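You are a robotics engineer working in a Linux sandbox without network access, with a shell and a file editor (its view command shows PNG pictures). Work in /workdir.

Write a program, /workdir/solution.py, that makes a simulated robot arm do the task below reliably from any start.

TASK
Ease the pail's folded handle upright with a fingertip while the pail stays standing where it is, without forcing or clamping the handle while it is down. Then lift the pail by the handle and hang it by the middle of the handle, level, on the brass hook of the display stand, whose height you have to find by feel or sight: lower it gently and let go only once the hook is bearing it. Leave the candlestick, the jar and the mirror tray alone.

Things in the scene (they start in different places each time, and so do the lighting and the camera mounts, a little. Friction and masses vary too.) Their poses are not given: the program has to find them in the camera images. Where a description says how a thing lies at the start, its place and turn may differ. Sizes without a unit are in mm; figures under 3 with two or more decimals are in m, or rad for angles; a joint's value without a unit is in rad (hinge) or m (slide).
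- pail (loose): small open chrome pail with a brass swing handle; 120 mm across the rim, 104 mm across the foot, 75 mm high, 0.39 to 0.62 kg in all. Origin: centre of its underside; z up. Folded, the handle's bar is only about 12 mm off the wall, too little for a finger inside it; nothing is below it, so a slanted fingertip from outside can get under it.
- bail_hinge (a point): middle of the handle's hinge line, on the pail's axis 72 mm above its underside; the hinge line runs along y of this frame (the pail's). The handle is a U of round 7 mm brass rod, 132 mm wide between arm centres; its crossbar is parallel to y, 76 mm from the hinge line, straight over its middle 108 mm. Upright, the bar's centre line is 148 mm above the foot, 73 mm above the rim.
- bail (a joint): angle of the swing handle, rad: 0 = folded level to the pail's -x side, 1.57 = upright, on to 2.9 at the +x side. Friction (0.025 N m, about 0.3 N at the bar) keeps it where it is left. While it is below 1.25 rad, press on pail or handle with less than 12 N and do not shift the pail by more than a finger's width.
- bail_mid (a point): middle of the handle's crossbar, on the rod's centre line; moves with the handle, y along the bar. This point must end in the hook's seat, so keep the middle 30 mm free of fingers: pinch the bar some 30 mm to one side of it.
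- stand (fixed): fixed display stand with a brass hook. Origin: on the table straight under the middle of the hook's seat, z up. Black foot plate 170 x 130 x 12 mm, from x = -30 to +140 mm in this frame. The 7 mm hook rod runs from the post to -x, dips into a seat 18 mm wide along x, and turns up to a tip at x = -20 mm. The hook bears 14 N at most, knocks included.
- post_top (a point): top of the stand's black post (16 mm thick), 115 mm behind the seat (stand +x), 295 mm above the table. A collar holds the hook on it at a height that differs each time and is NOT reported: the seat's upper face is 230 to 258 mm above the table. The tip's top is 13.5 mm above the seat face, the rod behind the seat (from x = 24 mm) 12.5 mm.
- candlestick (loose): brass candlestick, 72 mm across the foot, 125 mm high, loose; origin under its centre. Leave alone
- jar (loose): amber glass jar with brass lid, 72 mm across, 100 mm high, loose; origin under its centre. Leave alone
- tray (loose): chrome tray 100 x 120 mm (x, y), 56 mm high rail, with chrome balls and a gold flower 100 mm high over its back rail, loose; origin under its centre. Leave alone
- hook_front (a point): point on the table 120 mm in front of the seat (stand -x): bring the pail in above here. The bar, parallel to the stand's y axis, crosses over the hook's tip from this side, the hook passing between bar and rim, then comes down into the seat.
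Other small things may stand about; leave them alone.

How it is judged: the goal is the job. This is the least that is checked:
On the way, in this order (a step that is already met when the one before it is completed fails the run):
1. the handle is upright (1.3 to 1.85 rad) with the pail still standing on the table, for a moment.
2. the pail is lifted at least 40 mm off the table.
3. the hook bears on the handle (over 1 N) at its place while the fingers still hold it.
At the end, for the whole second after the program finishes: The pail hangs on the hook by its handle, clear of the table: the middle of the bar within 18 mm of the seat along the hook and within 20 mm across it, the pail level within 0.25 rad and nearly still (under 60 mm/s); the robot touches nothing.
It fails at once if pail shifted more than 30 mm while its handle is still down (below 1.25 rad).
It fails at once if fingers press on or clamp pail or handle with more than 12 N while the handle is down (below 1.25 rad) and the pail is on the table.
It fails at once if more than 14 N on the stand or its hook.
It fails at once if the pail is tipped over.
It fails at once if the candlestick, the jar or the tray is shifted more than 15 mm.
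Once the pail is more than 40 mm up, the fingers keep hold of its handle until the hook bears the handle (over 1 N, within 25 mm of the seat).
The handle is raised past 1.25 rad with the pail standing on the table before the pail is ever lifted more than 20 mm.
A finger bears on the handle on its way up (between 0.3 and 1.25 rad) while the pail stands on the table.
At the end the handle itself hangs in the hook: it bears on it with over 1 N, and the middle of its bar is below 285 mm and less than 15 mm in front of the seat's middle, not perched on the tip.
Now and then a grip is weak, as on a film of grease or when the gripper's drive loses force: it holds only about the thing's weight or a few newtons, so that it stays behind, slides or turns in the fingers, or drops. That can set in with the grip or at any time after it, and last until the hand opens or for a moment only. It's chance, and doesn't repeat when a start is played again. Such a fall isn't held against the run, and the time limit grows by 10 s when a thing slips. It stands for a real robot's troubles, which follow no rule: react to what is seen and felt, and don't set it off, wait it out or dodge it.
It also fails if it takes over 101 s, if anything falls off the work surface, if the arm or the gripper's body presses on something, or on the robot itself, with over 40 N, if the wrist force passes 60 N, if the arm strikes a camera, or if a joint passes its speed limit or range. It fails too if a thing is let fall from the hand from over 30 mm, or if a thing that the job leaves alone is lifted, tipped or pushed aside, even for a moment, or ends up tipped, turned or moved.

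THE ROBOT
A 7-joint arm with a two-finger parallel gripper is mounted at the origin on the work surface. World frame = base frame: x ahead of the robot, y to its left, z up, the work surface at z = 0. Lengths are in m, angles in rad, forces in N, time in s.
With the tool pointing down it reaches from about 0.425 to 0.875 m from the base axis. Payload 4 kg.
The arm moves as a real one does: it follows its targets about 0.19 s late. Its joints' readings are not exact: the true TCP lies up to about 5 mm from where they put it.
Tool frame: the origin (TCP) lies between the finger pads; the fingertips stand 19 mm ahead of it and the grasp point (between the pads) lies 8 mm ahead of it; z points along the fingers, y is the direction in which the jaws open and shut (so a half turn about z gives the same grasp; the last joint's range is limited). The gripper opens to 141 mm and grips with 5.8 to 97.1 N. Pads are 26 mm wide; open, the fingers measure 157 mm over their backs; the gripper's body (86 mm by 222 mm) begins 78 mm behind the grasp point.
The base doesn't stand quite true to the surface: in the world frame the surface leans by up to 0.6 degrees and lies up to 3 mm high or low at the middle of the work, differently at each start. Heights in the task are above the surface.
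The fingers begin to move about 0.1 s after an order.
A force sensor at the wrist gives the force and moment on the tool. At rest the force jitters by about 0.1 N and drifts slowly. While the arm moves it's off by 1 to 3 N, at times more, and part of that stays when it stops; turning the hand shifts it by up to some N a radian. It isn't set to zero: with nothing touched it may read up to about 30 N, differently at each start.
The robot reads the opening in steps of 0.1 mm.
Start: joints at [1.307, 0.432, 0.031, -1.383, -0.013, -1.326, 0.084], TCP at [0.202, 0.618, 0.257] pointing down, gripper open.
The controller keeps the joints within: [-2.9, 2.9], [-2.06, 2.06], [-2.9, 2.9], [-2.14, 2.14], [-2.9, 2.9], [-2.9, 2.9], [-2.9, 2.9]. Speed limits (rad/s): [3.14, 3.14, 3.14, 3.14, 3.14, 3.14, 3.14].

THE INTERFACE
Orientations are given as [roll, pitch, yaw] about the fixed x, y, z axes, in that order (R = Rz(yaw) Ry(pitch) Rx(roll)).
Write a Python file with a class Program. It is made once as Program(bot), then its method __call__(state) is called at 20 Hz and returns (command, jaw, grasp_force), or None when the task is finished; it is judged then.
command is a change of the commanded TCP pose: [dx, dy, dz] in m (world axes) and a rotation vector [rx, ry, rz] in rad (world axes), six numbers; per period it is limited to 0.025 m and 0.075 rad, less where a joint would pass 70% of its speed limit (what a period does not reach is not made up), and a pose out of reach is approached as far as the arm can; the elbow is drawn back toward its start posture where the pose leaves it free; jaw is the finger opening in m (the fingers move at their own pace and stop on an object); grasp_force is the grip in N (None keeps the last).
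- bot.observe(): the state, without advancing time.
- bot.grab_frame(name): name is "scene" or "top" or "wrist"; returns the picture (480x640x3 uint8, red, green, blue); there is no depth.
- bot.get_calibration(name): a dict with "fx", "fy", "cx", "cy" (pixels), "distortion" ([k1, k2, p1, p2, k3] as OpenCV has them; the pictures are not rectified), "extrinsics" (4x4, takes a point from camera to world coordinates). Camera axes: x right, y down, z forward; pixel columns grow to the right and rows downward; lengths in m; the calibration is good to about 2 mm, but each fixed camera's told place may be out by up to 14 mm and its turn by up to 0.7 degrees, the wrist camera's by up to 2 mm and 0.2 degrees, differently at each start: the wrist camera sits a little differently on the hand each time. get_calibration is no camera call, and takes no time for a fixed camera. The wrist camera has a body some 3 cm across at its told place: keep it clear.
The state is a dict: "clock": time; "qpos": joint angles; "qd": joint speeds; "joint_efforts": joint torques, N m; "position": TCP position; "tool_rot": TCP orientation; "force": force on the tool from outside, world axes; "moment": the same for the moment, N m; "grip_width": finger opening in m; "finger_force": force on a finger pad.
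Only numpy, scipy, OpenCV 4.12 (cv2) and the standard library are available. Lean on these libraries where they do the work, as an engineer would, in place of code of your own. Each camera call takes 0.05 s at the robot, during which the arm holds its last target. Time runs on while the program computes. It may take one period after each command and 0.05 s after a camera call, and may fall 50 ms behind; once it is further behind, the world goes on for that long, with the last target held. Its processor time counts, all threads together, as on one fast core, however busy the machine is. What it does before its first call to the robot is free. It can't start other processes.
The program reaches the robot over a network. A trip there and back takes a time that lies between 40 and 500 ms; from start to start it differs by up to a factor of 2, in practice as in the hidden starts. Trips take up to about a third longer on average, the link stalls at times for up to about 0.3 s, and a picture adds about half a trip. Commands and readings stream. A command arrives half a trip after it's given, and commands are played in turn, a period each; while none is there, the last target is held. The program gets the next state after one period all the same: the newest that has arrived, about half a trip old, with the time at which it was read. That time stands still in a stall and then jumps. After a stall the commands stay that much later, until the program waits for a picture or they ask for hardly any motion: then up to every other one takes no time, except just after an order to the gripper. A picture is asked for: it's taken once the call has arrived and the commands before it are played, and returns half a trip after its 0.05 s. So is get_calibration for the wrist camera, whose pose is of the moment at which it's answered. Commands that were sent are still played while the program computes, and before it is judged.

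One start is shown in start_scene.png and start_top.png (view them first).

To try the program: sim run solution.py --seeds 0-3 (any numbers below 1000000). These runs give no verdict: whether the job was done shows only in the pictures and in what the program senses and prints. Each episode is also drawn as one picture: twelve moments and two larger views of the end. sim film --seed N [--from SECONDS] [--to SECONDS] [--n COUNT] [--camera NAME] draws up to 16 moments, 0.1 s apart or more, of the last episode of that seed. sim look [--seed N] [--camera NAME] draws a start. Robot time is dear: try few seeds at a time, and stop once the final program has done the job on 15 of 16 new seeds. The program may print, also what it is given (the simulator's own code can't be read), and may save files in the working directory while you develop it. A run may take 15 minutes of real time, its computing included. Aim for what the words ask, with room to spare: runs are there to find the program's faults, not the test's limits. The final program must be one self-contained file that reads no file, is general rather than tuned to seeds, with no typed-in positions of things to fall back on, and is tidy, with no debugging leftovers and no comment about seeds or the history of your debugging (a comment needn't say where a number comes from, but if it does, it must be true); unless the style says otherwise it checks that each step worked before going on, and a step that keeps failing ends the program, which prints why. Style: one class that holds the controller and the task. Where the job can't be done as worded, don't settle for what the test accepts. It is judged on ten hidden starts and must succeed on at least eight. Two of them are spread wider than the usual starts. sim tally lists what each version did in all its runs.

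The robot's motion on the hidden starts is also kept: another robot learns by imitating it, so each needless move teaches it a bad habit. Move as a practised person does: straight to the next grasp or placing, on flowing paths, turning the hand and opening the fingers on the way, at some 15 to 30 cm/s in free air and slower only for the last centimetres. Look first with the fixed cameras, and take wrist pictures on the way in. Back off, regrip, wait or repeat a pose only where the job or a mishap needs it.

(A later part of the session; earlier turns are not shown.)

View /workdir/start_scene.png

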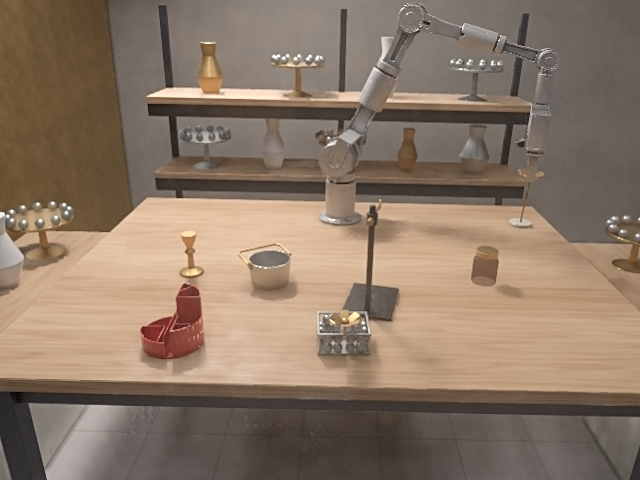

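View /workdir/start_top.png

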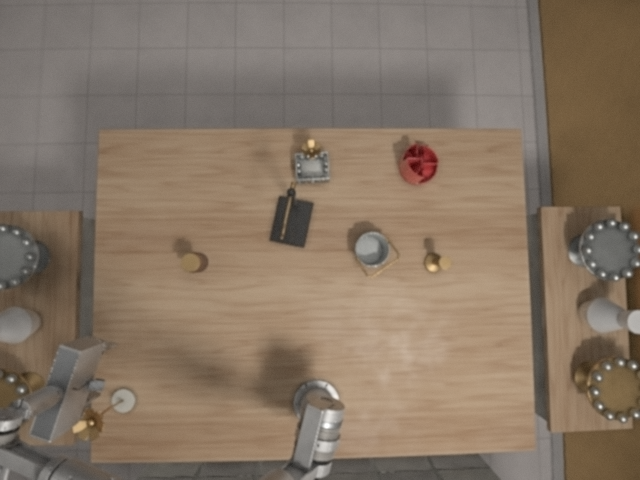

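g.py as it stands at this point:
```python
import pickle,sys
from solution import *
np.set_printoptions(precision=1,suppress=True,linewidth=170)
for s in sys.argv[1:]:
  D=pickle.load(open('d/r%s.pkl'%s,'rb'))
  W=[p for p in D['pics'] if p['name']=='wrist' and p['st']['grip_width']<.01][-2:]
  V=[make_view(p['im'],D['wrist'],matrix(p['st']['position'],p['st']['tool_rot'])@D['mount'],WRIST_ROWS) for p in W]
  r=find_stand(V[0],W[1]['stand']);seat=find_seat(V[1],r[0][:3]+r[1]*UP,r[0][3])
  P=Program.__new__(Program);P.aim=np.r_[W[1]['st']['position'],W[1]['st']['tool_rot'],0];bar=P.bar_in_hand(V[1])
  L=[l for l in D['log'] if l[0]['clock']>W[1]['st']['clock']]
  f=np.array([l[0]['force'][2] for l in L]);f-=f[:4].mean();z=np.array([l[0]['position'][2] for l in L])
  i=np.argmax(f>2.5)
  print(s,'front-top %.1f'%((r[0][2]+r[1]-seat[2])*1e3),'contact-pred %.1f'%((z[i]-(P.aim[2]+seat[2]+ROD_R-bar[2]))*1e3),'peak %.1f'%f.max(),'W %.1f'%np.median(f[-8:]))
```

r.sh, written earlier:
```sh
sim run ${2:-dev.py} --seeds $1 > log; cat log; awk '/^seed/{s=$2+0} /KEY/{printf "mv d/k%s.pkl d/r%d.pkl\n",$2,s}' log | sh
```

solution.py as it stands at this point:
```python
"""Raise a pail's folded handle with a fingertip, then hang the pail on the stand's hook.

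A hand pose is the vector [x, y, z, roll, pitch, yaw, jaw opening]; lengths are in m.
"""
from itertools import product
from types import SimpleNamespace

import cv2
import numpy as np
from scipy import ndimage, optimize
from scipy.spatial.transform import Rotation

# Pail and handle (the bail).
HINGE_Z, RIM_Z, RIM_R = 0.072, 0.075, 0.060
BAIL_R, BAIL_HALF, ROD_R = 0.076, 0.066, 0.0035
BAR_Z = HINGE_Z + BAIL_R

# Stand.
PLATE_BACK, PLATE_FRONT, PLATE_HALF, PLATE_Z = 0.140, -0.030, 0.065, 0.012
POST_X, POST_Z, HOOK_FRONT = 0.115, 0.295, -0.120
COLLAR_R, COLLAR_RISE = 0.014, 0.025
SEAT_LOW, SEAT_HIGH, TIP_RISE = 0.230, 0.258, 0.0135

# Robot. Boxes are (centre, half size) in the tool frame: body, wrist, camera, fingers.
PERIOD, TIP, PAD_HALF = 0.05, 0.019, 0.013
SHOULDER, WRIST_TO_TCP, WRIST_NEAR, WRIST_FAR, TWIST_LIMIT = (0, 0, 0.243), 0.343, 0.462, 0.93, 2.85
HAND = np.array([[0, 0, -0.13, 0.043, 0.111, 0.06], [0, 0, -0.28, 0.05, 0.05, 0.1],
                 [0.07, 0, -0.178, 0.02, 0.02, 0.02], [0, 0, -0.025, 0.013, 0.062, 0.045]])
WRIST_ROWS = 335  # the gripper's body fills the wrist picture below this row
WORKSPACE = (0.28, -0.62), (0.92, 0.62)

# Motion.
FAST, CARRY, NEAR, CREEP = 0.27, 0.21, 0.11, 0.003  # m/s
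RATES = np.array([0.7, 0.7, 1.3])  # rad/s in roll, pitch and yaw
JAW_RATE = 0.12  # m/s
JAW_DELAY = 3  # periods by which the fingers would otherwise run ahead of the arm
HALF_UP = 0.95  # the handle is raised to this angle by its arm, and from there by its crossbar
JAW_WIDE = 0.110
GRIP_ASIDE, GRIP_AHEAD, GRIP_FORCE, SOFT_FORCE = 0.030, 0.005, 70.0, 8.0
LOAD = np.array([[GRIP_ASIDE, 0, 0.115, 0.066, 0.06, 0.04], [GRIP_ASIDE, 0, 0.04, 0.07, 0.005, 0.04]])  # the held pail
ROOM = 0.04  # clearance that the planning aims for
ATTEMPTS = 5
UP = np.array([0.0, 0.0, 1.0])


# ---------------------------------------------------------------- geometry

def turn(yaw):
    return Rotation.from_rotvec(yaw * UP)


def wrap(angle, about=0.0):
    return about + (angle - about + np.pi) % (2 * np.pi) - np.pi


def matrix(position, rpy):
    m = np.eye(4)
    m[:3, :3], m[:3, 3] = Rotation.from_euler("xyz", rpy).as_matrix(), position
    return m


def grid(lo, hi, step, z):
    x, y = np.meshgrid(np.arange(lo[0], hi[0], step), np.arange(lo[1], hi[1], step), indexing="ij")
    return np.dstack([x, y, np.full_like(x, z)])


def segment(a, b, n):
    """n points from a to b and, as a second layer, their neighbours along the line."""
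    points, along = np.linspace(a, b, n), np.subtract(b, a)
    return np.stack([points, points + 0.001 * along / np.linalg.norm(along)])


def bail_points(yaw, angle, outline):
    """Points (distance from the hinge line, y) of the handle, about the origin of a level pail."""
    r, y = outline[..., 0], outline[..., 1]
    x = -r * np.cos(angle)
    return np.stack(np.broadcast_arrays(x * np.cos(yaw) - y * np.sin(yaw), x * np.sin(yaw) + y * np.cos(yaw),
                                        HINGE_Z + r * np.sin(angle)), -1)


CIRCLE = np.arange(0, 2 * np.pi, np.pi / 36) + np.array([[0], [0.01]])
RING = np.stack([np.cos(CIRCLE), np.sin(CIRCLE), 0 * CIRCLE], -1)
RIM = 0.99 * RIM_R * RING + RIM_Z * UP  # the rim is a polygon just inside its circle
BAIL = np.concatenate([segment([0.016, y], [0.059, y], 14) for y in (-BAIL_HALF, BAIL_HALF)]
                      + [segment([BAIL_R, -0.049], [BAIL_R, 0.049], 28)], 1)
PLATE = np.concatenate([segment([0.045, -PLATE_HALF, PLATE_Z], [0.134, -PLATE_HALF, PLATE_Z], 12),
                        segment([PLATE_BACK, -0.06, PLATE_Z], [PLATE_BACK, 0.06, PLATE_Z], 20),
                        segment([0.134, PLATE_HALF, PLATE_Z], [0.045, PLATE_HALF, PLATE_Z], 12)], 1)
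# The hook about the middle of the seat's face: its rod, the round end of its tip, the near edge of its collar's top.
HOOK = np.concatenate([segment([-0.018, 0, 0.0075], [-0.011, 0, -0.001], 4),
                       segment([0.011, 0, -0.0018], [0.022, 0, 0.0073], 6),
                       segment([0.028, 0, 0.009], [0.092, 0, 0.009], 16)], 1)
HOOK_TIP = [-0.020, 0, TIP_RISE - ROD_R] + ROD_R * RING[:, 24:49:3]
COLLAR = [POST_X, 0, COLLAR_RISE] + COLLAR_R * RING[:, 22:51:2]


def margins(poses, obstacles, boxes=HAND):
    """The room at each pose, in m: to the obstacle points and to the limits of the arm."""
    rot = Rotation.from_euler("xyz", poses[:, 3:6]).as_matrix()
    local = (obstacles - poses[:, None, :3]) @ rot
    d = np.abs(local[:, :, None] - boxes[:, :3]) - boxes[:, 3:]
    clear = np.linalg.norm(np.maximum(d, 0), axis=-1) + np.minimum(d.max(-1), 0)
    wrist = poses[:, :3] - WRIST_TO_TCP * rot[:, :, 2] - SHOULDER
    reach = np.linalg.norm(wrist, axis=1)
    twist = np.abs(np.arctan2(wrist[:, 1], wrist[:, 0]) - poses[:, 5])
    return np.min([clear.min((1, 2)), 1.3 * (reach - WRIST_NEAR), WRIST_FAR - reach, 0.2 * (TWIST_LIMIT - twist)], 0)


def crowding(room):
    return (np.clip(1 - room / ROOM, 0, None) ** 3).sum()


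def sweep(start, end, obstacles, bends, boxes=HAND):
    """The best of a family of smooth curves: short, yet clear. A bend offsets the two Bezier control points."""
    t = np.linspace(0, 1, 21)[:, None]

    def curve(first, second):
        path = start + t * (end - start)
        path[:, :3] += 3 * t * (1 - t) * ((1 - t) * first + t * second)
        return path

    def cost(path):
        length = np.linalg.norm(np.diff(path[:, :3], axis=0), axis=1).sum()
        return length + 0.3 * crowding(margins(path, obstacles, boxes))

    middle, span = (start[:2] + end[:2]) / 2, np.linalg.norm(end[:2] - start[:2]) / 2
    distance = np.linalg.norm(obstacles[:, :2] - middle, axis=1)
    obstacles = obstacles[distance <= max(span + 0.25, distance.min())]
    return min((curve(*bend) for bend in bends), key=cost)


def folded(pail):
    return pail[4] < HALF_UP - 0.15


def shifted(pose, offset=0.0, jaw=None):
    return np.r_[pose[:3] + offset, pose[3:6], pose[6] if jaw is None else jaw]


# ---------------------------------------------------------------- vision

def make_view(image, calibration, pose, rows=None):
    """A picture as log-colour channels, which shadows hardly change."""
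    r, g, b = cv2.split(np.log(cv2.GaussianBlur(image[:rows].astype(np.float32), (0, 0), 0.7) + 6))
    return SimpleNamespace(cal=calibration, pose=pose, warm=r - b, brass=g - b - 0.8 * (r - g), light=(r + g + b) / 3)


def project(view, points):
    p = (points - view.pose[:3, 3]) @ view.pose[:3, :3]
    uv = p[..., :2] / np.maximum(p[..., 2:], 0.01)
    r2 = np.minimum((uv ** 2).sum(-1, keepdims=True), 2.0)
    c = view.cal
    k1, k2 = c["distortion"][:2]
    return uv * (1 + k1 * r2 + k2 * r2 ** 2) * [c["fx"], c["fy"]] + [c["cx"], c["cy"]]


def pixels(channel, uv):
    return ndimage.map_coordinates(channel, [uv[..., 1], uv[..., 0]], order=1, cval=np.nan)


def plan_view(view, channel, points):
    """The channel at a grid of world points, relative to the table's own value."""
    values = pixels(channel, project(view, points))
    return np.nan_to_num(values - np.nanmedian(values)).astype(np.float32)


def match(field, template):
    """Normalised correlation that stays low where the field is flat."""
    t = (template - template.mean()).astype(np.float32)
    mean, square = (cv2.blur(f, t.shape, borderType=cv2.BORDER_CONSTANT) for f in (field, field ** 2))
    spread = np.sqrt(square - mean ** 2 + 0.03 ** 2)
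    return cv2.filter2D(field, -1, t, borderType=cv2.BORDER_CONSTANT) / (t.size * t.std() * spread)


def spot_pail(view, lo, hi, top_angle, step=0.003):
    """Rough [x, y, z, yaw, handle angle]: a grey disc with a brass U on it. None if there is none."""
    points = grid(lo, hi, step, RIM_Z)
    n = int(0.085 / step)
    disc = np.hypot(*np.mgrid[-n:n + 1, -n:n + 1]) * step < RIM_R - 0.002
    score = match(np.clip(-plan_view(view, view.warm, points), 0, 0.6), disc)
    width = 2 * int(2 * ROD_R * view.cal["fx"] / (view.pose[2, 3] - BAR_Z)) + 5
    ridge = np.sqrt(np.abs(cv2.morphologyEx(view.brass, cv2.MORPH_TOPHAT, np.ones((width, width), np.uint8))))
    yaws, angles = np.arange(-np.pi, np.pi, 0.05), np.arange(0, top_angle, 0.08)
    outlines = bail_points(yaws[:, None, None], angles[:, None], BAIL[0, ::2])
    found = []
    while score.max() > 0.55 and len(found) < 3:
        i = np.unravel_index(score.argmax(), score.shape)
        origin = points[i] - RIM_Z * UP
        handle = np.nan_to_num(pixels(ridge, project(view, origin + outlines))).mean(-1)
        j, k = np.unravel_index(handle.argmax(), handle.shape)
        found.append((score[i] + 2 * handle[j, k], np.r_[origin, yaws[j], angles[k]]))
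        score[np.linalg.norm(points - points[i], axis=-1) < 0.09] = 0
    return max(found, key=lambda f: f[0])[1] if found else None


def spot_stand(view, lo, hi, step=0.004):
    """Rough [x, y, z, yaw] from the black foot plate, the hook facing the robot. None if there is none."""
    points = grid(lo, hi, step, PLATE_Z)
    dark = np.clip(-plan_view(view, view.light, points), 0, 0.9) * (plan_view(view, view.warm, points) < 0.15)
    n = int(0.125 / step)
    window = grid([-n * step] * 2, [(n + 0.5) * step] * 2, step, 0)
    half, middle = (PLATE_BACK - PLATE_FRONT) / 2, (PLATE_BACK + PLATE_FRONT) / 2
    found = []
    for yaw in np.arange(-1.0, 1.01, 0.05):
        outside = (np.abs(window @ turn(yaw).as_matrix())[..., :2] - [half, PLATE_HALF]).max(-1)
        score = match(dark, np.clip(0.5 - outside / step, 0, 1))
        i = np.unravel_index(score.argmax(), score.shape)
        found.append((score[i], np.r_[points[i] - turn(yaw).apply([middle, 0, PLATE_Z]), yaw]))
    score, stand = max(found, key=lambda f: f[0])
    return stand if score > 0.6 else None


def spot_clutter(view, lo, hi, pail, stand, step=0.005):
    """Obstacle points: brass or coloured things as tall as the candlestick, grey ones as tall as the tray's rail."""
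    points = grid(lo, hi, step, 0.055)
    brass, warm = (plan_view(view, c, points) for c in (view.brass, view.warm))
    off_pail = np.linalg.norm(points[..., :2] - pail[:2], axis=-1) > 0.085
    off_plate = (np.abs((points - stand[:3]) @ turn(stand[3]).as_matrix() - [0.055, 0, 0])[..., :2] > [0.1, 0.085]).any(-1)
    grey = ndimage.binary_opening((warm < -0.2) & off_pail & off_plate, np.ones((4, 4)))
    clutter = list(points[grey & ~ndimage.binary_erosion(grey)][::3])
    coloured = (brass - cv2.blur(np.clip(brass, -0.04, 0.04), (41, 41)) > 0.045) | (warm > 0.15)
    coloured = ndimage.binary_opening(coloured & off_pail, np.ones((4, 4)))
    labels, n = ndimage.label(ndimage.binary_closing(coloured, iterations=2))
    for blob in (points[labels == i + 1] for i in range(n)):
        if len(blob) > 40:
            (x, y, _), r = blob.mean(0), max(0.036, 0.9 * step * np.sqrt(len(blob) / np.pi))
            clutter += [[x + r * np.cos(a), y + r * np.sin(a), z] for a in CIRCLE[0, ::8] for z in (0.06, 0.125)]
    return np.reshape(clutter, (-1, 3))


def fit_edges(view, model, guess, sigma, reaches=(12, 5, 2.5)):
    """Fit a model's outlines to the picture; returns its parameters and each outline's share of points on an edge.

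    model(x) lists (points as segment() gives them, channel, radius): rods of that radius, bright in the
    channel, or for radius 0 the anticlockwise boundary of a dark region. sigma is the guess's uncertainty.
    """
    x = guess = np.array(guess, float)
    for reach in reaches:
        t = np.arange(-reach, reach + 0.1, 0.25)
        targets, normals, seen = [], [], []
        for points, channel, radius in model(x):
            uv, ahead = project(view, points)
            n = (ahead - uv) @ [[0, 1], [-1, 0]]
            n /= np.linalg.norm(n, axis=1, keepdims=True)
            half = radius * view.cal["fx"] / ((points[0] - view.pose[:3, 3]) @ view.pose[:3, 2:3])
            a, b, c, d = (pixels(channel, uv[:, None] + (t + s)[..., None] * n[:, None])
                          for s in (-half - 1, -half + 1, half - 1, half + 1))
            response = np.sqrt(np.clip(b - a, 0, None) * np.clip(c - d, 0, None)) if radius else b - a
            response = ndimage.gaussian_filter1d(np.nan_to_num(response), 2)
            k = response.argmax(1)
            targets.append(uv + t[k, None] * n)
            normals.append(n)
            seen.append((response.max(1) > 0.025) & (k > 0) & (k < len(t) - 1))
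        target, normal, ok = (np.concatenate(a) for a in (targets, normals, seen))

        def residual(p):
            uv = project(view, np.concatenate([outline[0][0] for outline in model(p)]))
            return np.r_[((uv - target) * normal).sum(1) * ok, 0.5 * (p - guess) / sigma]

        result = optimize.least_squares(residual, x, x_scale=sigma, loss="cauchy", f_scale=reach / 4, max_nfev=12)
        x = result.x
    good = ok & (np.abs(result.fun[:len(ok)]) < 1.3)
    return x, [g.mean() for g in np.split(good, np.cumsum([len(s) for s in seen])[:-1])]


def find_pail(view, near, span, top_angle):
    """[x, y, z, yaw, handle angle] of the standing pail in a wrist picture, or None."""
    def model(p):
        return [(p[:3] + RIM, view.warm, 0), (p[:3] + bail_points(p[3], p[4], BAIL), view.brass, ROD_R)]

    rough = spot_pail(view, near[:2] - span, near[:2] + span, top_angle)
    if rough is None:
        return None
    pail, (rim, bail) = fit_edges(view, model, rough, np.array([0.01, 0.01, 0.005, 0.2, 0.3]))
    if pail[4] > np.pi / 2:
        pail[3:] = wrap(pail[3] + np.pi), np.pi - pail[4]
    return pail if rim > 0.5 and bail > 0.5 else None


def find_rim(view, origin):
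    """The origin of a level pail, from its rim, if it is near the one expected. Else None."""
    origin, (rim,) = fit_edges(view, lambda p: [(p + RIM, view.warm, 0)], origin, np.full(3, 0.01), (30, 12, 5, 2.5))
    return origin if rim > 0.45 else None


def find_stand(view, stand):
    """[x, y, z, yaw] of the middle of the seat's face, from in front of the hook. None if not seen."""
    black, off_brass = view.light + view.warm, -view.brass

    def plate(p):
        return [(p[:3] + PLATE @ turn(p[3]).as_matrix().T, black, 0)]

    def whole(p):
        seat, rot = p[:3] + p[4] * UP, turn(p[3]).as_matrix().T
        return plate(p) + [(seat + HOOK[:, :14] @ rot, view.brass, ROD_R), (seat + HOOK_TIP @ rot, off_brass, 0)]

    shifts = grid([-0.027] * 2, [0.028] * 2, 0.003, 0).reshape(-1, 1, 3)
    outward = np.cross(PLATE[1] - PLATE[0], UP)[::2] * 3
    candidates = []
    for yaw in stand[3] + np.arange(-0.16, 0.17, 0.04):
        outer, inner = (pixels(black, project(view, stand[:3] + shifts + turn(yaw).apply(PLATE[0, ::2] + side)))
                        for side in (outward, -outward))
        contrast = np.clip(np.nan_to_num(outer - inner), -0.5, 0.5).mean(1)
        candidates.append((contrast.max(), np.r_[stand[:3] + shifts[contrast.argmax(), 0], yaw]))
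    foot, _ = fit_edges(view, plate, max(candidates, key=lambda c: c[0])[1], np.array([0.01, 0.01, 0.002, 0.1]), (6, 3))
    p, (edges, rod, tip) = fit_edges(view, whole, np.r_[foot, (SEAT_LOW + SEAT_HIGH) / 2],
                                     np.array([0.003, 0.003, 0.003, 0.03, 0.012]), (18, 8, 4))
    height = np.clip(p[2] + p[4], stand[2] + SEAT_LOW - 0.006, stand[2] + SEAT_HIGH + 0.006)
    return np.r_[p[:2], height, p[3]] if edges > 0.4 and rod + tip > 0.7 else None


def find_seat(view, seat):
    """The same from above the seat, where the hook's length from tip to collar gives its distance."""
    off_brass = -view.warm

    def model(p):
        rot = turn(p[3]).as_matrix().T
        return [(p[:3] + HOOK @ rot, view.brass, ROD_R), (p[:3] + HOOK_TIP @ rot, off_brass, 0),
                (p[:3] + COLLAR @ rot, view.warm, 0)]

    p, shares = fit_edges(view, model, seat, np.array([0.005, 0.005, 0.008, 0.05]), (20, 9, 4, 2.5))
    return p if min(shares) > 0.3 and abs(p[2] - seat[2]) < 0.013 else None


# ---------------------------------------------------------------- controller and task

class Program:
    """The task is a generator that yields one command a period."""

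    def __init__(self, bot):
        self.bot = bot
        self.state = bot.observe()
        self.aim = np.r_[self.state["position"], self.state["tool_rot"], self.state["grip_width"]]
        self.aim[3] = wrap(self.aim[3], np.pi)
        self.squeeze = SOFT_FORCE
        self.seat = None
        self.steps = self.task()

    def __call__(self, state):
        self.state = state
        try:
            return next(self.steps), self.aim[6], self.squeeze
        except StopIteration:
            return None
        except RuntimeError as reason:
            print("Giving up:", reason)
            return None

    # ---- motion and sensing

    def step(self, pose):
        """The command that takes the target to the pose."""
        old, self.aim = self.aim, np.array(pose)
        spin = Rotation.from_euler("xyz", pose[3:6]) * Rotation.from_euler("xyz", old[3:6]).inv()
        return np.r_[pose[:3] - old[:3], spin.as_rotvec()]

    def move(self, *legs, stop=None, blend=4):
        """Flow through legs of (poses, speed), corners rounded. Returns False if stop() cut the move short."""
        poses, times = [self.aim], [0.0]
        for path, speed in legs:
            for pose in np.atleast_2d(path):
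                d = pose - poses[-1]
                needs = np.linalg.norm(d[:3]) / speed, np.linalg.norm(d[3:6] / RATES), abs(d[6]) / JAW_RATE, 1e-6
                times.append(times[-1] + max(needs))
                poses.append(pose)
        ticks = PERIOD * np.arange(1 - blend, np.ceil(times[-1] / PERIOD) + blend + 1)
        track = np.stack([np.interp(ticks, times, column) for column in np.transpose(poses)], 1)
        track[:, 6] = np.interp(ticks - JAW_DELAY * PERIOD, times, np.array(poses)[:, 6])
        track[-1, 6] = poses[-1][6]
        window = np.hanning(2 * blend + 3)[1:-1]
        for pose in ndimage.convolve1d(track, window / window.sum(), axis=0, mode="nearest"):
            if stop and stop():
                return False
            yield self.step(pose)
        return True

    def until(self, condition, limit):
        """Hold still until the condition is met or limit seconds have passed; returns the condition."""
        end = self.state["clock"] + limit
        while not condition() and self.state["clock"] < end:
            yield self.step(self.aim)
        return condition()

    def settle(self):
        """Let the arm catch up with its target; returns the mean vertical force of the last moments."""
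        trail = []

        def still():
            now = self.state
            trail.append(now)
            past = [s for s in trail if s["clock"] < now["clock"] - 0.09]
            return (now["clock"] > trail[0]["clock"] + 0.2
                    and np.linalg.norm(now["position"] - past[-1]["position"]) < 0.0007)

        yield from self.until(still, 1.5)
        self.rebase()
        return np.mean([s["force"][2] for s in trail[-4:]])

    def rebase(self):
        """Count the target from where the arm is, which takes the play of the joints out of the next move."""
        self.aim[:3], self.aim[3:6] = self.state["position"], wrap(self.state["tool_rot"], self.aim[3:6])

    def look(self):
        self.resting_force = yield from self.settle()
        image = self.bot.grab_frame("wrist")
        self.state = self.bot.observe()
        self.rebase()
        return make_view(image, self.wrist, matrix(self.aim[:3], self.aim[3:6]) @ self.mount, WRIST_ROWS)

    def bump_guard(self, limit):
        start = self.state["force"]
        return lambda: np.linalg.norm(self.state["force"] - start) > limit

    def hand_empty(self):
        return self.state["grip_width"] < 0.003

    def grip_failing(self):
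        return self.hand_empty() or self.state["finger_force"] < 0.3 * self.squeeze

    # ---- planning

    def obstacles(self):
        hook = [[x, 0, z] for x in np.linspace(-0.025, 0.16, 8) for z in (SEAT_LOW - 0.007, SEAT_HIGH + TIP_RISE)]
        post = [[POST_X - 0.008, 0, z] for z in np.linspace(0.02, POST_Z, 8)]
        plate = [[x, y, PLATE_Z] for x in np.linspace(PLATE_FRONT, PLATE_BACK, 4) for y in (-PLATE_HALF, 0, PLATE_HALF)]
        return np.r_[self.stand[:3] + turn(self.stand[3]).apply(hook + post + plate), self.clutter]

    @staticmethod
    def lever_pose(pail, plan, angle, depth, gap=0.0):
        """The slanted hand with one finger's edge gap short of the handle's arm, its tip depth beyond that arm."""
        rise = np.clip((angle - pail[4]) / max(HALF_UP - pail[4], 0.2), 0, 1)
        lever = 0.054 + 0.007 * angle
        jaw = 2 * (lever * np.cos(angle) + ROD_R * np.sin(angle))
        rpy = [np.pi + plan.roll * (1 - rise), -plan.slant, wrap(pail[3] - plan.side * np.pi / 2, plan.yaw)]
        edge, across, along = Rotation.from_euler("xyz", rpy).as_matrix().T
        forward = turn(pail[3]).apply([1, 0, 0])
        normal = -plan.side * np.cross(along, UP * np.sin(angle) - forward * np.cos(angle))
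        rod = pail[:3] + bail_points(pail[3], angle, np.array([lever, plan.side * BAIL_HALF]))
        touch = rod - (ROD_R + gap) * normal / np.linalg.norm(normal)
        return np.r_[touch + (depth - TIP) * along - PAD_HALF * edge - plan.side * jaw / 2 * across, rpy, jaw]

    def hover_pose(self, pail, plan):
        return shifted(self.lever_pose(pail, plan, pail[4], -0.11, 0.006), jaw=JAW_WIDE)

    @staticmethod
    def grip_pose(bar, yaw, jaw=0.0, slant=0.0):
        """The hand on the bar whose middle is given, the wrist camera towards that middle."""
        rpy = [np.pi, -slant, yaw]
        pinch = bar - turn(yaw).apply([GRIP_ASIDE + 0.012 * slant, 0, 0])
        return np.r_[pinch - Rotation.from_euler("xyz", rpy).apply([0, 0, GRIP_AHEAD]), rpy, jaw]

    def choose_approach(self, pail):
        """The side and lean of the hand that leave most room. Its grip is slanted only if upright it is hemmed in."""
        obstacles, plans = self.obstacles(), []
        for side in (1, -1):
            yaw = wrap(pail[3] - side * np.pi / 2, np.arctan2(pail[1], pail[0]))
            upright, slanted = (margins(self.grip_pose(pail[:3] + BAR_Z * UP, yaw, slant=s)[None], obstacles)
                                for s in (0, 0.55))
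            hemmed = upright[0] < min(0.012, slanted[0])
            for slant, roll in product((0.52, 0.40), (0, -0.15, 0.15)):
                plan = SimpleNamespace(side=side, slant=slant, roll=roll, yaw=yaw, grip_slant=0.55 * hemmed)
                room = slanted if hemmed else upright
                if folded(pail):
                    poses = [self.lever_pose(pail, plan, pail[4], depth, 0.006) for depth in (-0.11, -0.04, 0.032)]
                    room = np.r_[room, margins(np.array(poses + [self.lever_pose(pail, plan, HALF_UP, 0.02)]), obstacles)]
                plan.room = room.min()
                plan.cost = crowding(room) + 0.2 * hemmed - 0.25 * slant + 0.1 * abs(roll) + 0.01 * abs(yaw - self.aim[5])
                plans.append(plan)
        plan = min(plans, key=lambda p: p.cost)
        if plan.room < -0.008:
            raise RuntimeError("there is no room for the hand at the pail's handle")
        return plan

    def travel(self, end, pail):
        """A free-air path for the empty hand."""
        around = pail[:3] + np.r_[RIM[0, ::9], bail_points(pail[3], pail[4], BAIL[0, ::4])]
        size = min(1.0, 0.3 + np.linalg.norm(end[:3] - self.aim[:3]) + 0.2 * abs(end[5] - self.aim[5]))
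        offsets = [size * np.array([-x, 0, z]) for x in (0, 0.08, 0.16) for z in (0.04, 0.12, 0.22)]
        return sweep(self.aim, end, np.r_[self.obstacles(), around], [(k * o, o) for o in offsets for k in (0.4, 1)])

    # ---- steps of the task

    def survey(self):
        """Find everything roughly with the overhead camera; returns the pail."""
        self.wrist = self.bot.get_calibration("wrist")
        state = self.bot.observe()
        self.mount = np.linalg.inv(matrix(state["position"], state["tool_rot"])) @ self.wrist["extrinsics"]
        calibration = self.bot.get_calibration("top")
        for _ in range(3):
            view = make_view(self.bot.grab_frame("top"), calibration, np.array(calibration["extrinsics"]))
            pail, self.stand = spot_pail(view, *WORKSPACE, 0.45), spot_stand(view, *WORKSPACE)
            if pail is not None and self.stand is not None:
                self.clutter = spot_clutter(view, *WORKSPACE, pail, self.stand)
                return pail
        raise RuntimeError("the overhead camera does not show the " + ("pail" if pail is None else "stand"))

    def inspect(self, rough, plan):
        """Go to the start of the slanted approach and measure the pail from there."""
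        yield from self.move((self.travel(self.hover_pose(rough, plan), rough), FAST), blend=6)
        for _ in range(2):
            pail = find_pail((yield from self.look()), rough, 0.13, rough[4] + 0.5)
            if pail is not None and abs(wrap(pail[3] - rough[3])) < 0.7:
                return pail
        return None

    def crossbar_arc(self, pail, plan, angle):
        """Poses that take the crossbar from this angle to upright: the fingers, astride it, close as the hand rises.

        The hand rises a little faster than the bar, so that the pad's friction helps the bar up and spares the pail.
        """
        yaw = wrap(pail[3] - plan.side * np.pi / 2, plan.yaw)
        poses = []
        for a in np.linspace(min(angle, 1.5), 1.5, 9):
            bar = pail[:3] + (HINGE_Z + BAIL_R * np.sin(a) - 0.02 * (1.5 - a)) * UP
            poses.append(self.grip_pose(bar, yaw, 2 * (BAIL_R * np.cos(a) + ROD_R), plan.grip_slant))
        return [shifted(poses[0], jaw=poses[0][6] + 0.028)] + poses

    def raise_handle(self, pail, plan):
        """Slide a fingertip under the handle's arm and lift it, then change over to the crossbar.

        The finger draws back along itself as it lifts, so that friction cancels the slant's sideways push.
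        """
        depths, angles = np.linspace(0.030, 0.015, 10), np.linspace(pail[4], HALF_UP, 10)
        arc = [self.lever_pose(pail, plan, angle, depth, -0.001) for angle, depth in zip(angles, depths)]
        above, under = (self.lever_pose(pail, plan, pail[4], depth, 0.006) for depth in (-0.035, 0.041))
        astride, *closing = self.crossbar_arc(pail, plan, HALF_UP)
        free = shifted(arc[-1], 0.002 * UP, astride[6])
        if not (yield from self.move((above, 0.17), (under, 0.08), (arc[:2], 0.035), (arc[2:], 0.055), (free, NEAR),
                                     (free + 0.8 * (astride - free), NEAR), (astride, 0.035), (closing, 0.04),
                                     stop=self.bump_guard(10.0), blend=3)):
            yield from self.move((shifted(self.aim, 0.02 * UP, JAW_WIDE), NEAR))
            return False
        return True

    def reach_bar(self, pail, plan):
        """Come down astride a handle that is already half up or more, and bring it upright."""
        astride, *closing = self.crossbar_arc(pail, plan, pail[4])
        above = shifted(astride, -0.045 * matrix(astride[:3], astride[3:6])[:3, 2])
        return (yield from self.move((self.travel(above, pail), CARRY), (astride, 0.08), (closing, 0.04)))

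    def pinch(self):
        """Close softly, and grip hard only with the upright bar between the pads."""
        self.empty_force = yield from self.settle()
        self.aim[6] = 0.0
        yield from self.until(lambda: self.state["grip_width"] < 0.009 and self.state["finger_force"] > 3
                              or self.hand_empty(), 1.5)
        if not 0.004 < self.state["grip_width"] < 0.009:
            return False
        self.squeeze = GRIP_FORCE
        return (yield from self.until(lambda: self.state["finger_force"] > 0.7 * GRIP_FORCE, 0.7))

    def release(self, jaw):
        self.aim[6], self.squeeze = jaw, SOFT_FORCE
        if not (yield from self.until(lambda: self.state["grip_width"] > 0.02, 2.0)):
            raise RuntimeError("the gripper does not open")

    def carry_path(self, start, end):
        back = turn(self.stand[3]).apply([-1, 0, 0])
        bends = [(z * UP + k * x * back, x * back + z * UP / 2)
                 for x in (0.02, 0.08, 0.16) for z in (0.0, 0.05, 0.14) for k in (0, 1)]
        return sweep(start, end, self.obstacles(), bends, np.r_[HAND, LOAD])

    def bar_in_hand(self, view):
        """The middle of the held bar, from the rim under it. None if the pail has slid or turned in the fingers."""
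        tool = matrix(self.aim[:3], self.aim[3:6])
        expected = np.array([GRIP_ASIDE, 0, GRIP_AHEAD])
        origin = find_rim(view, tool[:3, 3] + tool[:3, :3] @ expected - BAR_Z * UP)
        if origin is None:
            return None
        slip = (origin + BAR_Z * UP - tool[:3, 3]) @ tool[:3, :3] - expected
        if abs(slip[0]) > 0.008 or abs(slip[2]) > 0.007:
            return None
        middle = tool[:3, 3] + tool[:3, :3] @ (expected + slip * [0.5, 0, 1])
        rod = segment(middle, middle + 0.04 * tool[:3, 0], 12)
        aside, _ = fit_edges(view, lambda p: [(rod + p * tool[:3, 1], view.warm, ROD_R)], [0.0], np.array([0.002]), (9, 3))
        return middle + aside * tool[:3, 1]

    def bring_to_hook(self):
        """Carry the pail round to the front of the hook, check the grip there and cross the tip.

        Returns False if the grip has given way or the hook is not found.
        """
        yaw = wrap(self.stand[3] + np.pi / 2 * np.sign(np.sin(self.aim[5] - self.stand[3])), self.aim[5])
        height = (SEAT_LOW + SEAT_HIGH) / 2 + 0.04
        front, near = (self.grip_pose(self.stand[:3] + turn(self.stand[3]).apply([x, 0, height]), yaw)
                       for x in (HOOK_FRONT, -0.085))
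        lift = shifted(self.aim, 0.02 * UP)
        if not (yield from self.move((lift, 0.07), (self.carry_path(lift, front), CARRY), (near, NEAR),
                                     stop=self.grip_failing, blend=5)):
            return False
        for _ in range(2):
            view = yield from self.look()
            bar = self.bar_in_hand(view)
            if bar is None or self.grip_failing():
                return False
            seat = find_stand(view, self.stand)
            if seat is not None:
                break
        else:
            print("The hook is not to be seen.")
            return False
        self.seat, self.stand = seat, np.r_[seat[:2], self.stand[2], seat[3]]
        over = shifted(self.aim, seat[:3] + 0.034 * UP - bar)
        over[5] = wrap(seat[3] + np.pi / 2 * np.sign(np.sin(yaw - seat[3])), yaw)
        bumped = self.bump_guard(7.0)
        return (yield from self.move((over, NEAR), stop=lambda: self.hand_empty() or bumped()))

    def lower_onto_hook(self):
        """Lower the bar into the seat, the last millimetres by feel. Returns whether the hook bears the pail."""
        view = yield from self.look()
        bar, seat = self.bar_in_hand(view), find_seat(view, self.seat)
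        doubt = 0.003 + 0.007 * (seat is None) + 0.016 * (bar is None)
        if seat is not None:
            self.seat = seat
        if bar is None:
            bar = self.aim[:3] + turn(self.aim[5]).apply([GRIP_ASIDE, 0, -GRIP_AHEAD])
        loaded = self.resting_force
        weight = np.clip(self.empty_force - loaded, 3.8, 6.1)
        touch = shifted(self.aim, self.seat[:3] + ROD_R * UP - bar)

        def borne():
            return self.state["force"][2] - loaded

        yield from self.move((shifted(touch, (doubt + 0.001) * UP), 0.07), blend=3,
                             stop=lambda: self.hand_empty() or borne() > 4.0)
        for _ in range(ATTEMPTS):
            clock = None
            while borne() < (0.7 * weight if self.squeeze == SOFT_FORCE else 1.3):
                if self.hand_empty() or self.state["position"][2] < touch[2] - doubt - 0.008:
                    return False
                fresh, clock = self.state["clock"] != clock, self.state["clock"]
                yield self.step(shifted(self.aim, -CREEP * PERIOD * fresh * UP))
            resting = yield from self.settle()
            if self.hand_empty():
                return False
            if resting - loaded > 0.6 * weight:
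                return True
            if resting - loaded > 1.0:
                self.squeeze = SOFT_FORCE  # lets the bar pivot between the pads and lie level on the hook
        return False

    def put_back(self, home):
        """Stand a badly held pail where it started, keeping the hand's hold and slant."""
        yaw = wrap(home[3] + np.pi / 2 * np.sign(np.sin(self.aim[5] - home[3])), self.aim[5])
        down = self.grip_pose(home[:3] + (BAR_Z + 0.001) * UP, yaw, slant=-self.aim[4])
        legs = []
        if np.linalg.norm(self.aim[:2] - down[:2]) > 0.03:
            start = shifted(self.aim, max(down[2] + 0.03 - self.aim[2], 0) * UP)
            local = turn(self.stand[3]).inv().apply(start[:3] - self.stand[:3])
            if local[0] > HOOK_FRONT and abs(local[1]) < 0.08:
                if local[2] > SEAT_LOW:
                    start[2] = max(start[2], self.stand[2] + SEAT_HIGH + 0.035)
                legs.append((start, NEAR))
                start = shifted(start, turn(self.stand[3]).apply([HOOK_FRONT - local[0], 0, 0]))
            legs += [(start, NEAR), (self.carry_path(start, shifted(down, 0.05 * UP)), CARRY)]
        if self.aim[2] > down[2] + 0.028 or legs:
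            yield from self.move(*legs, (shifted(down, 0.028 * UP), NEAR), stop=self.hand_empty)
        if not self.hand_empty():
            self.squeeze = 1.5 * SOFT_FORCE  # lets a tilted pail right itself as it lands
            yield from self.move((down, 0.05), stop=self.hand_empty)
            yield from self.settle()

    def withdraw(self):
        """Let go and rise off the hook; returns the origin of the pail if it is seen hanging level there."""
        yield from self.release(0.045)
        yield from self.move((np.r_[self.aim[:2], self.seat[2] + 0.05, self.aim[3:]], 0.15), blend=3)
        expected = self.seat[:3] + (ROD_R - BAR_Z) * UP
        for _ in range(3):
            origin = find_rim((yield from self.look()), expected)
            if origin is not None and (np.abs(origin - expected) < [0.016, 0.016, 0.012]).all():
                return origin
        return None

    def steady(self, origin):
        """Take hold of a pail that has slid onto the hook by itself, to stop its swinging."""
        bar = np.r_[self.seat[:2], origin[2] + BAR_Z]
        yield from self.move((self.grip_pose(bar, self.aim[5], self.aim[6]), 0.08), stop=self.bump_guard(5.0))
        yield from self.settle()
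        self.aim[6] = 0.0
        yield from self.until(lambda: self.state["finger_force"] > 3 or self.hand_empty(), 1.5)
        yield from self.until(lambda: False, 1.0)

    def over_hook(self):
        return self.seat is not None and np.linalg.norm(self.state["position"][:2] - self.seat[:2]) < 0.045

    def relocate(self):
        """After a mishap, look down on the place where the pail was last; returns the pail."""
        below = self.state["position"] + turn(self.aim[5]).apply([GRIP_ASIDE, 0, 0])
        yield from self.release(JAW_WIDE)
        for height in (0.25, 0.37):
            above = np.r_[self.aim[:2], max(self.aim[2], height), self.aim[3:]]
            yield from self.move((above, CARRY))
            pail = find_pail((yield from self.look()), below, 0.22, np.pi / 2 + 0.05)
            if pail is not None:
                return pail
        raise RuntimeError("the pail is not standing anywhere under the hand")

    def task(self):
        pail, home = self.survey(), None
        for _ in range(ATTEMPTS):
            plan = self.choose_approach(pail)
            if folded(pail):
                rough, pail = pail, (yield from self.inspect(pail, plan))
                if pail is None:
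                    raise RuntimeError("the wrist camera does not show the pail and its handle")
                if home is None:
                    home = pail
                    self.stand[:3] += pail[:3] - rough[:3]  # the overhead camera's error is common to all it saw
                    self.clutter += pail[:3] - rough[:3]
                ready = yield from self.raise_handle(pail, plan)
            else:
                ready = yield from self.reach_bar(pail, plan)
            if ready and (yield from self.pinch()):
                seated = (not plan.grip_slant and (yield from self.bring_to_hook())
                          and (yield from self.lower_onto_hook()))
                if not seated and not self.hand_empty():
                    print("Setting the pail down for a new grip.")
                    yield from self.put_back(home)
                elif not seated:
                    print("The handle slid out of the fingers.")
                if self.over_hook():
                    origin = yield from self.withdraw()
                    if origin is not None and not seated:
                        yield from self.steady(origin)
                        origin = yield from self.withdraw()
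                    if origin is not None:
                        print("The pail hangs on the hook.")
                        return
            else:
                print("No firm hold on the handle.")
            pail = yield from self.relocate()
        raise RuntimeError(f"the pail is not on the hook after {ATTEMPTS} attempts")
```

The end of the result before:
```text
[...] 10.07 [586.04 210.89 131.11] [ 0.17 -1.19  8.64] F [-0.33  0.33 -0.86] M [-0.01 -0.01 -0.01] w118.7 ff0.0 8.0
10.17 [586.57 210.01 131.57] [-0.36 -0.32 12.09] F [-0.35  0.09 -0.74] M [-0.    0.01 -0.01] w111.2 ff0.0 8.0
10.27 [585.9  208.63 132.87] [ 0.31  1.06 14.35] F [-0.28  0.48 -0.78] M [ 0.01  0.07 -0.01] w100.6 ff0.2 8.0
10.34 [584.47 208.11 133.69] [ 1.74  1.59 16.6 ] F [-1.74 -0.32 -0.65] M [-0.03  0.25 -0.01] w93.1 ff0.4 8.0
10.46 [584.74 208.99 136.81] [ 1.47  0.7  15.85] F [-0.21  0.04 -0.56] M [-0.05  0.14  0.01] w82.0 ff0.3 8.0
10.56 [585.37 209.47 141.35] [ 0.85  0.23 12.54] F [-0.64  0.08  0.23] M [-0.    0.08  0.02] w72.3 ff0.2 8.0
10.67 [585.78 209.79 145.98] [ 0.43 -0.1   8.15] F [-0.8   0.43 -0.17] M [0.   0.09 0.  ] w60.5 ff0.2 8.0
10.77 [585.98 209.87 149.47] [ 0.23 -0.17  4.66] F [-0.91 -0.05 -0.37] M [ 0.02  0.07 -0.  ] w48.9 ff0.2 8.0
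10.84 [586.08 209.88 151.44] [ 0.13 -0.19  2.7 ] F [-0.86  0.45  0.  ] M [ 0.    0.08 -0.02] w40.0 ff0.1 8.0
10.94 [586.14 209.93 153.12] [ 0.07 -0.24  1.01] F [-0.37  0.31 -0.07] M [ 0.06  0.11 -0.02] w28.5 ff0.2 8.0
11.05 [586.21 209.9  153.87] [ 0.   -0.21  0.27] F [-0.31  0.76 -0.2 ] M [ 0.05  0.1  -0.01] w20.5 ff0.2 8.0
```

```bash
cd /workdir; python3 - <<'E'
s=open('solution.py').read()
def rep(a,b):
    global s
    assert s.count(a)==1,a
    s=s.replace(a,b)
rep("- 0.02 * (1.5 - a)","- 0.026 * (1.5 - a)")
rep("[shifted(poses[0], jaw=poses[0][6] + 0.028)]","[shifted(poses[0], -0.006 * UP, poses[0][6] + 0.028)]")
rep("[0.7, 0.7, 1.3]","[0.6, 0.6, 1.3]")
open('solution.py','w').write(s)
E
cat > g.py <<'E'
import pickle,sys,re
from solution import *
for s in sys.argv[1:]:
  D=pickle.load(open('d/r%s.pkl'%s,'rb'))
  W=[p for p in D['pics'] if p['name']=='wrist' and .004<p['st']['grip_width']<.01]
  if not W: continue
  L=[l for l in D['log'] if l[0]['clock']>W[-1]['st']['clock']]
  f=np.array([l[0]['force'][2] for l in L]);f-=f[:4].mean();t=np.array([l[0]['clock'] for l in L])
  rel=np.argmax([l[1][6]>.01 for l in L])
  print(s,'lowering %.1fs'%(t[rel]-t[0]),'hook peak %.1f'%f[:rel+8].max(),'at release %.1f'%f[rel+1],'W %.1f'%np.median(f[-5:]))
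E
sh r.sh 8-15 | grep -vE "KEY|survey|bar_in|picture|printed"| sed 's/np.float64//g' | cut -c1-150; python3 g.py 8 9 10 11 12 13 14 15
```

```text
seed 8: ran (24.37 s, 0.31 s of it while the program computed)
  peaks (forces smoothed over 0.04 s; joint_speed as a share of its limit): {'wrist_N': 5.32, 'joint_speed': 0.37}
      choose_approach namespace(side=-1, slant=0.52, roll=0, yaw=(1.8292036732050914), grip_slant=(0.0), room=(0.030788595318032054), cost=(-0.1112799
      find_pail [ 0.5385 -0.1462 -0.0016  0.2589  0.0947] [0.93 1.  ]
    6.22 inspect  [ 0.5843 -0.2981  0.1774] Fz 0.3
    11.85 raise_handle True [ 0.545  -0.1775  0.1405] Fz 3.7
    13.15 pinch True [ 0.5464 -0.1751  0.1516] Fz 2.2
      rim [-0.278   1.2875 -0.6577] [0.85]
      find_stand [ 0.5706  0.1008  0.2361 -0.0835] [0.93] [0.93 0.71 1.  ]
    18.09 bring_to_hook True [0.5498 0.0707 0.2773] Fz 0.1
      rim [-0.2255  1.0528 -0.7416] [0.81]
      find_seat [ 0.5695  0.1016  0.2382 -0.084 ] [1.   0.56 0.53]
    21.27 lower_onto_hook True [0.5691 0.0711 0.2468] Fz 3.6
      rim [-0.4343  2.2854 -1.2547] [0.86]
    23.02 withdraw [0.5718 0.101  0.0949] [0.5688 0.0711 0.2872] Fz 0.1
    The pail hangs on the hook.
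seed 9: ran (24.73 s, 0.32 s of it while the program computed)
  peaks (forces smoothed over 0.04 s; joint_speed as a share of its limit): {'wrist_N': 6.7, 'joint_speed': 0.32}
      choose_approach namespace(side=-1, slant=0.52, roll=0, yaw=(1.7292036732050917), grip_slant=(0.0), room=(0.1248372488863453), cost=(-0.125295975
      find_pail [ 0.6145  0.3379 -0.0026  0.126   0.2345] [0.97 1.  ]
    5.25 inspect  [0.6563 0.1953 0.1928] Fz 0.1
    10.75 raise_handle True [0.6175 0.3105 0.1462] Fz 0.1
    11.54 pinch True [0.6176 0.311  0.1504] Fz 0.2
      rim [-0.096   1.3925  0.4025] [0.83]
      find_stand [ 0.5793 -0.2025  0.2586  0.2401] [0.89] [0.86 0.64 1.  ]
    18.33 bring_to_hook True [ 0.578  -0.2343  0.2965] Fz 0.7
      rim [-0.1757  1.6138  0.6568] [0.79]
      find_seat [ 0.5788 -0.2052  0.2558  0.2471] [0.92 1.   0.6 ]
    21.59 lower_onto_hook True [ 0.5853 -0.234   0.2653] Fz 6.4
      rim [ 1.5344  0.057  -0.9029] [0.9]
    23.39 withdraw [ 0.5785 -0.2037  0.1122] [ 0.5852 -0.2338  0.3051] Fz -0.4
    The pail hangs on the hook.
seed 10: ran (25.22 s, 0.32 s of it while the program computed)
  peaks (forces smoothed over 0.04 s; joint_speed as a share of its limit): {'wrist_N': 6.91, 'joint_speed': 0.2}
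      choose_approach namespace(side=1, slant=0.52, roll=0, yaw=(-1.8623889803846998), grip_slant=(0.0), room=(0.09195622308860499), cost=(-0.09880253
      find_pail [ 0.6428 -0.2775 -0.0014 -0.2525  0.2588] [0.96 0.95]
    6.47 inspect  [ 0.691  -0.1261  0.1796] Fz -0.0
    11.87 raise_handle True [ 0.6506 -0.2475  0.1384] Fz -0.1
    13.43 pinch True [ 0.651  -0.248   0.1518] Fz -0.4
      rim [-0.3704 -0.0973  0.2532] [0.76]
      find_stand [0.5466 0.0933 0.2389 0.2046] [0.95] [0.95 0.64 0.89]
    18.88 bring_to_hook True [0.5275 0.1212 0.2794] Fz -0.6
      rim [-0.2997 -0.1884 -0.1377] [0.69]
      find_seat [0.5454 0.0929 0.2389 0.1981] [0.88 0.89 0.67]
    21.93 lower_onto_hook True [0.5379 0.1225 0.2477] Fz 4.2
      rim [ 0.4173  0.8639 -0.2833] [0.82]
    23.86 withdraw [0.5447 0.0923 0.0946] [0.5377 0.1224 0.2878] Fz -0.0
    The pail hangs on the hook.
seed 11: ran (25.07 s, 0.33 s of it while the program computed)
  peaks (forces smoothed over 0.04 s; joint_speed as a share of its limit): {'wrist_N': 6.02, 'joint_speed': 0.39}
      choose_approach namespace(side=-1, slant=0.52, roll=0, yaw=(1.0292036732050942), grip_slant=(0.0), room=(0.05863180127556478), cost=(-0.12776487
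      find_pail [ 0.6408 -0.2333 -0.0049 -0.6162  0.0905] [0.94 1.  ]
    6.17 inspect  [ 0.5539 -0.3549  0.1774] Fz -0.0
    11.78 raise_handle True [ 0.6229 -0.2588  0.1437] Fz 1.8
    12.62 pinch True [ 0.6239 -0.2583  0.1484] Fz 1.2
      rim [-0.1598  3.042  -0.6041] [0.78]
      find_stand [ 0.5483  0.1823  0.23   -0.2298] [0.95] [0.93 0.93 1.  ]
    18.54 bring_to_hook True [0.5231 0.1574 0.2716] Fz 0.6
      rim [-0.1998  2.6716 -0.713 ] [0.76]
      find_seat [ 0.5443  0.1875  0.2409 -0.226 ] [0.96 1.   0.6 ]
    22.14 lower_onto_hook True [0.5381 0.1595 0.2473] Fz 4.7
      rim [-0.4844  3.9203  0.641 ] [0.89]
    23.73 withdraw [0.548  0.1861 0.0958] [0.5378 0.1596 0.2899] Fz -0.2
    The pail hangs on the hook.
seed 12: ran (24.12 s, 0.33 s of it while the program computed)
  peaks (forces smoothed over 0.04 s; joint_speed as a share of its limit): {'wrist_N': 6.74, 'joint_speed': 0.32}
      choose_approach namespace(side=-1, slant=0.52, roll=0, yaw=(1.2792036732050933), grip_slant=(0.0), room=(0.10793679513036304), cost=(-0.12973588
      find_pail [ 0.6668  0.241   0.     -0.2103  0.252 ] [0.93 0.96]
    4.65 inspect  [0.6248 0.1149 0.1962] Fz -0.3
    10.11 raise_handle True [0.6598 0.2107 0.1484] Fz -0.4
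    11.11 pinch True [0.6606 0.2119 0.1547] Fz -0.6
      rim [-0.5429  3.5178  0.6231] [0.76]
      find_stand [ 0.5124 -0.2516  0.264  -0.2368] [0.82] [0.61 0.86 0.78]
    16.87 bring_to_hook True [ 0.4927 -0.2773  0.3016] Fz 1.5
      rim [-0.5922  3.3545  0.7889] [0.78]
      find_seat [ 0.5147 -0.2539  0.2591 -0.2398] [0.96 1.   0.4 ]
    20.98 lower_onto_hook True [ 0.508  -0.2831  0.2672] Fz 6.3
      rim [0.0774 3.3263 0.5697] [0.9]
    22.76 withdraw [ 0.5179 -0.2546  0.114 ] [ 0.508  -0.2829  0.3079] Fz -0.2
    The pail hangs on the hook.
seed 13: ran (22.8 s, 0.33 s of it while the program computed)
  peaks (forces smoothed over 0.04 s; joint_speed as a share of its limit): {'wrist_N': 5.84, 'joint_speed': 0.34}
      choose_approach namespace(side=1, slant=0.52, roll=0, yaw=(-1.8123889803847), grip_slant=(0.0), room=(0.06874294533245212), cost=(-0.09928853626
      find_pail [ 0.5573  0.1331  0.002  -0.2597  0.2316] [0.94 1.  ]
    4.95 inspect  [0.6138 0.2929 0.1928] Fz 0.1
    10.48 raise_handle True [0.564  0.1639 0.1468] Fz 1.1
    11.74 pinch True [0.5655 0.1623 0.1552] Fz -0.6
      rim [ 0.3967 -0.7988  1.4735] [0.82]
      find_stand [ 0.6195 -0.1338  0.2632 -0.3019] [0.91] [0.91 1.   1.  ]
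    16.36 bring_to_hook True [ 0.6199 -0.1043  0.3026] Fz 0.0
      rim [ 0.385  -0.5857  1.3151] [0.81]
      find_seat [ 0.6209 -0.1321  0.2563 -0.301 ] [0.88 1.   0.67]
    19.53 lower_onto_hook True [ 0.6309 -0.1039  0.2665] Fz 5.6
      rim [ 3.1652  0.9538 -0.6444] [0.92]
    21.45 withdraw [ 0.619  -0.1348  0.1124] [ 0.6306 -0.1038  0.3058] Fz 0.0
    The pail hangs on the hook.
seed 14: ran (23.47 s, 0.31 s of it while the program computed)
  peaks (forces smoothed over 0.04 s; joint_speed as a share of its limit): {'wrist_N': 5.39, 'joint_speed': 0.44}
      choose_approach namespace(side=-1, slant=0.52, roll=0, yaw=(2.17920367320509), grip_slant=(0.0), room=(0.10207322260098992), cost=(-0.1207347573
      find_pail [ 0.4737  0.3171 -0.0042  0.714   0.2524] [0.96 1.  ]
    3.76 inspect  [0.5513 0.2087 0.1911] Fz -0.1
    9.21 raise_handle True [0.4936 0.2932 0.1443] Fz -0.2
    10.06 pinch True [0.4932 0.2943 0.1485] Fz -0.8
      rim [-1.6338  1.6936 -1.2108] [0.79]
      find_stand [ 0.5649 -0.1614  0.2524  0.1172] [0.82] [0.73 1.   1.  ]
    15.64 bring_to_hook True [ 0.5583 -0.1917  0.2889] Fz 0.1
      rim [-1.4263  1.6314 -1.2581] [0.79]
      find_seat [ 0.5671 -0.164   0.2464  0.1249] [1.  1.  0.6]
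    20.02 lower_onto_hook True [ 0.5701 -0.1923  0.2513] Fz 4.1
      rim [ 0.993  -0.9508  1.511 ] [0.9]
    22.11 withdraw [ 0.566  -0.1632  0.1004] [ 0.5701 -0.1923  0.2954] Fz -0.1
    The pail hangs on the hook.
seed 15: ran (28.04 s, 0.32 s of it while the program computed)
  peaks (forces smoothed over 0.04 s; joint_speed as a share of its limit): {'wrist_N': 6.71, 'joint_speed': 0.63}
      choose_approach namespace(side=-1, slant=0.52, roll=0, yaw=(1.079203673205094), grip_slant=(0.0), room=(0.03940042036231142), cost=(-0.128255365
      find_pail [ 0.5261 -0.2246 -0.0046 -0.6998  0.2682] [0.94 0.93]
    6.47 inspect  [ 0.4573 -0.3376  0.1839] Fz 0.1
    11.86 raise_handle True [ 0.5064 -0.2475  0.1343] Fz -1.1
    13.56 pinch True [ 0.5079 -0.2478  0.1488] Fz 0.3
      rim [0.0951 0.4655 0.0073] [0.81]
      find_stand [ 0.5269  0.2189  0.2431 -0.0987] [0.91] [0.91 1.   1.  ]
    20.07 bring_to_hook True [0.5108 0.1907 0.2825] Fz -0.1
      rim [0.1632 0.5177 0.1492] [0.79]
      find_seat [ 0.5269  0.2184  0.2436 -0.0985] [1.   0.78 0.6 ]
    24.87 lower_onto_hook True [0.5265 0.1886 0.2502] Fz 7.3
      rim [1.5572 2.1496 1.4257] [0.89]
    26.65 withdraw [0.5292 0.2198 0.0976] [0.5259 0.1886 0.2925] Fz -0.0
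    The pail hangs on the hook.
8 run
8 lowering 2.4s hook peak 4.9 at release 4.1 W 4.4
9 lowering 2.6s hook peak 8.5 at release 6.4 W 6.0
10 lowering 2.3s hook peak 6.7 at release 5.4 W 6.0
11 lowering 2.8s hook peak 5.9 at release 5.5 W 4.7
12 lowering 3.4s hook peak 8.1 at release 6.5 W 5.9
13 lowering 2.5s hook peak 9.1 at release 7.0 W 5.2
14 lowering 3.6s hook peak 5.4 at release 4.5 W 4.6
15 lowering 3.4s hook peak 8.6 at release 7.2 W 6.0
```

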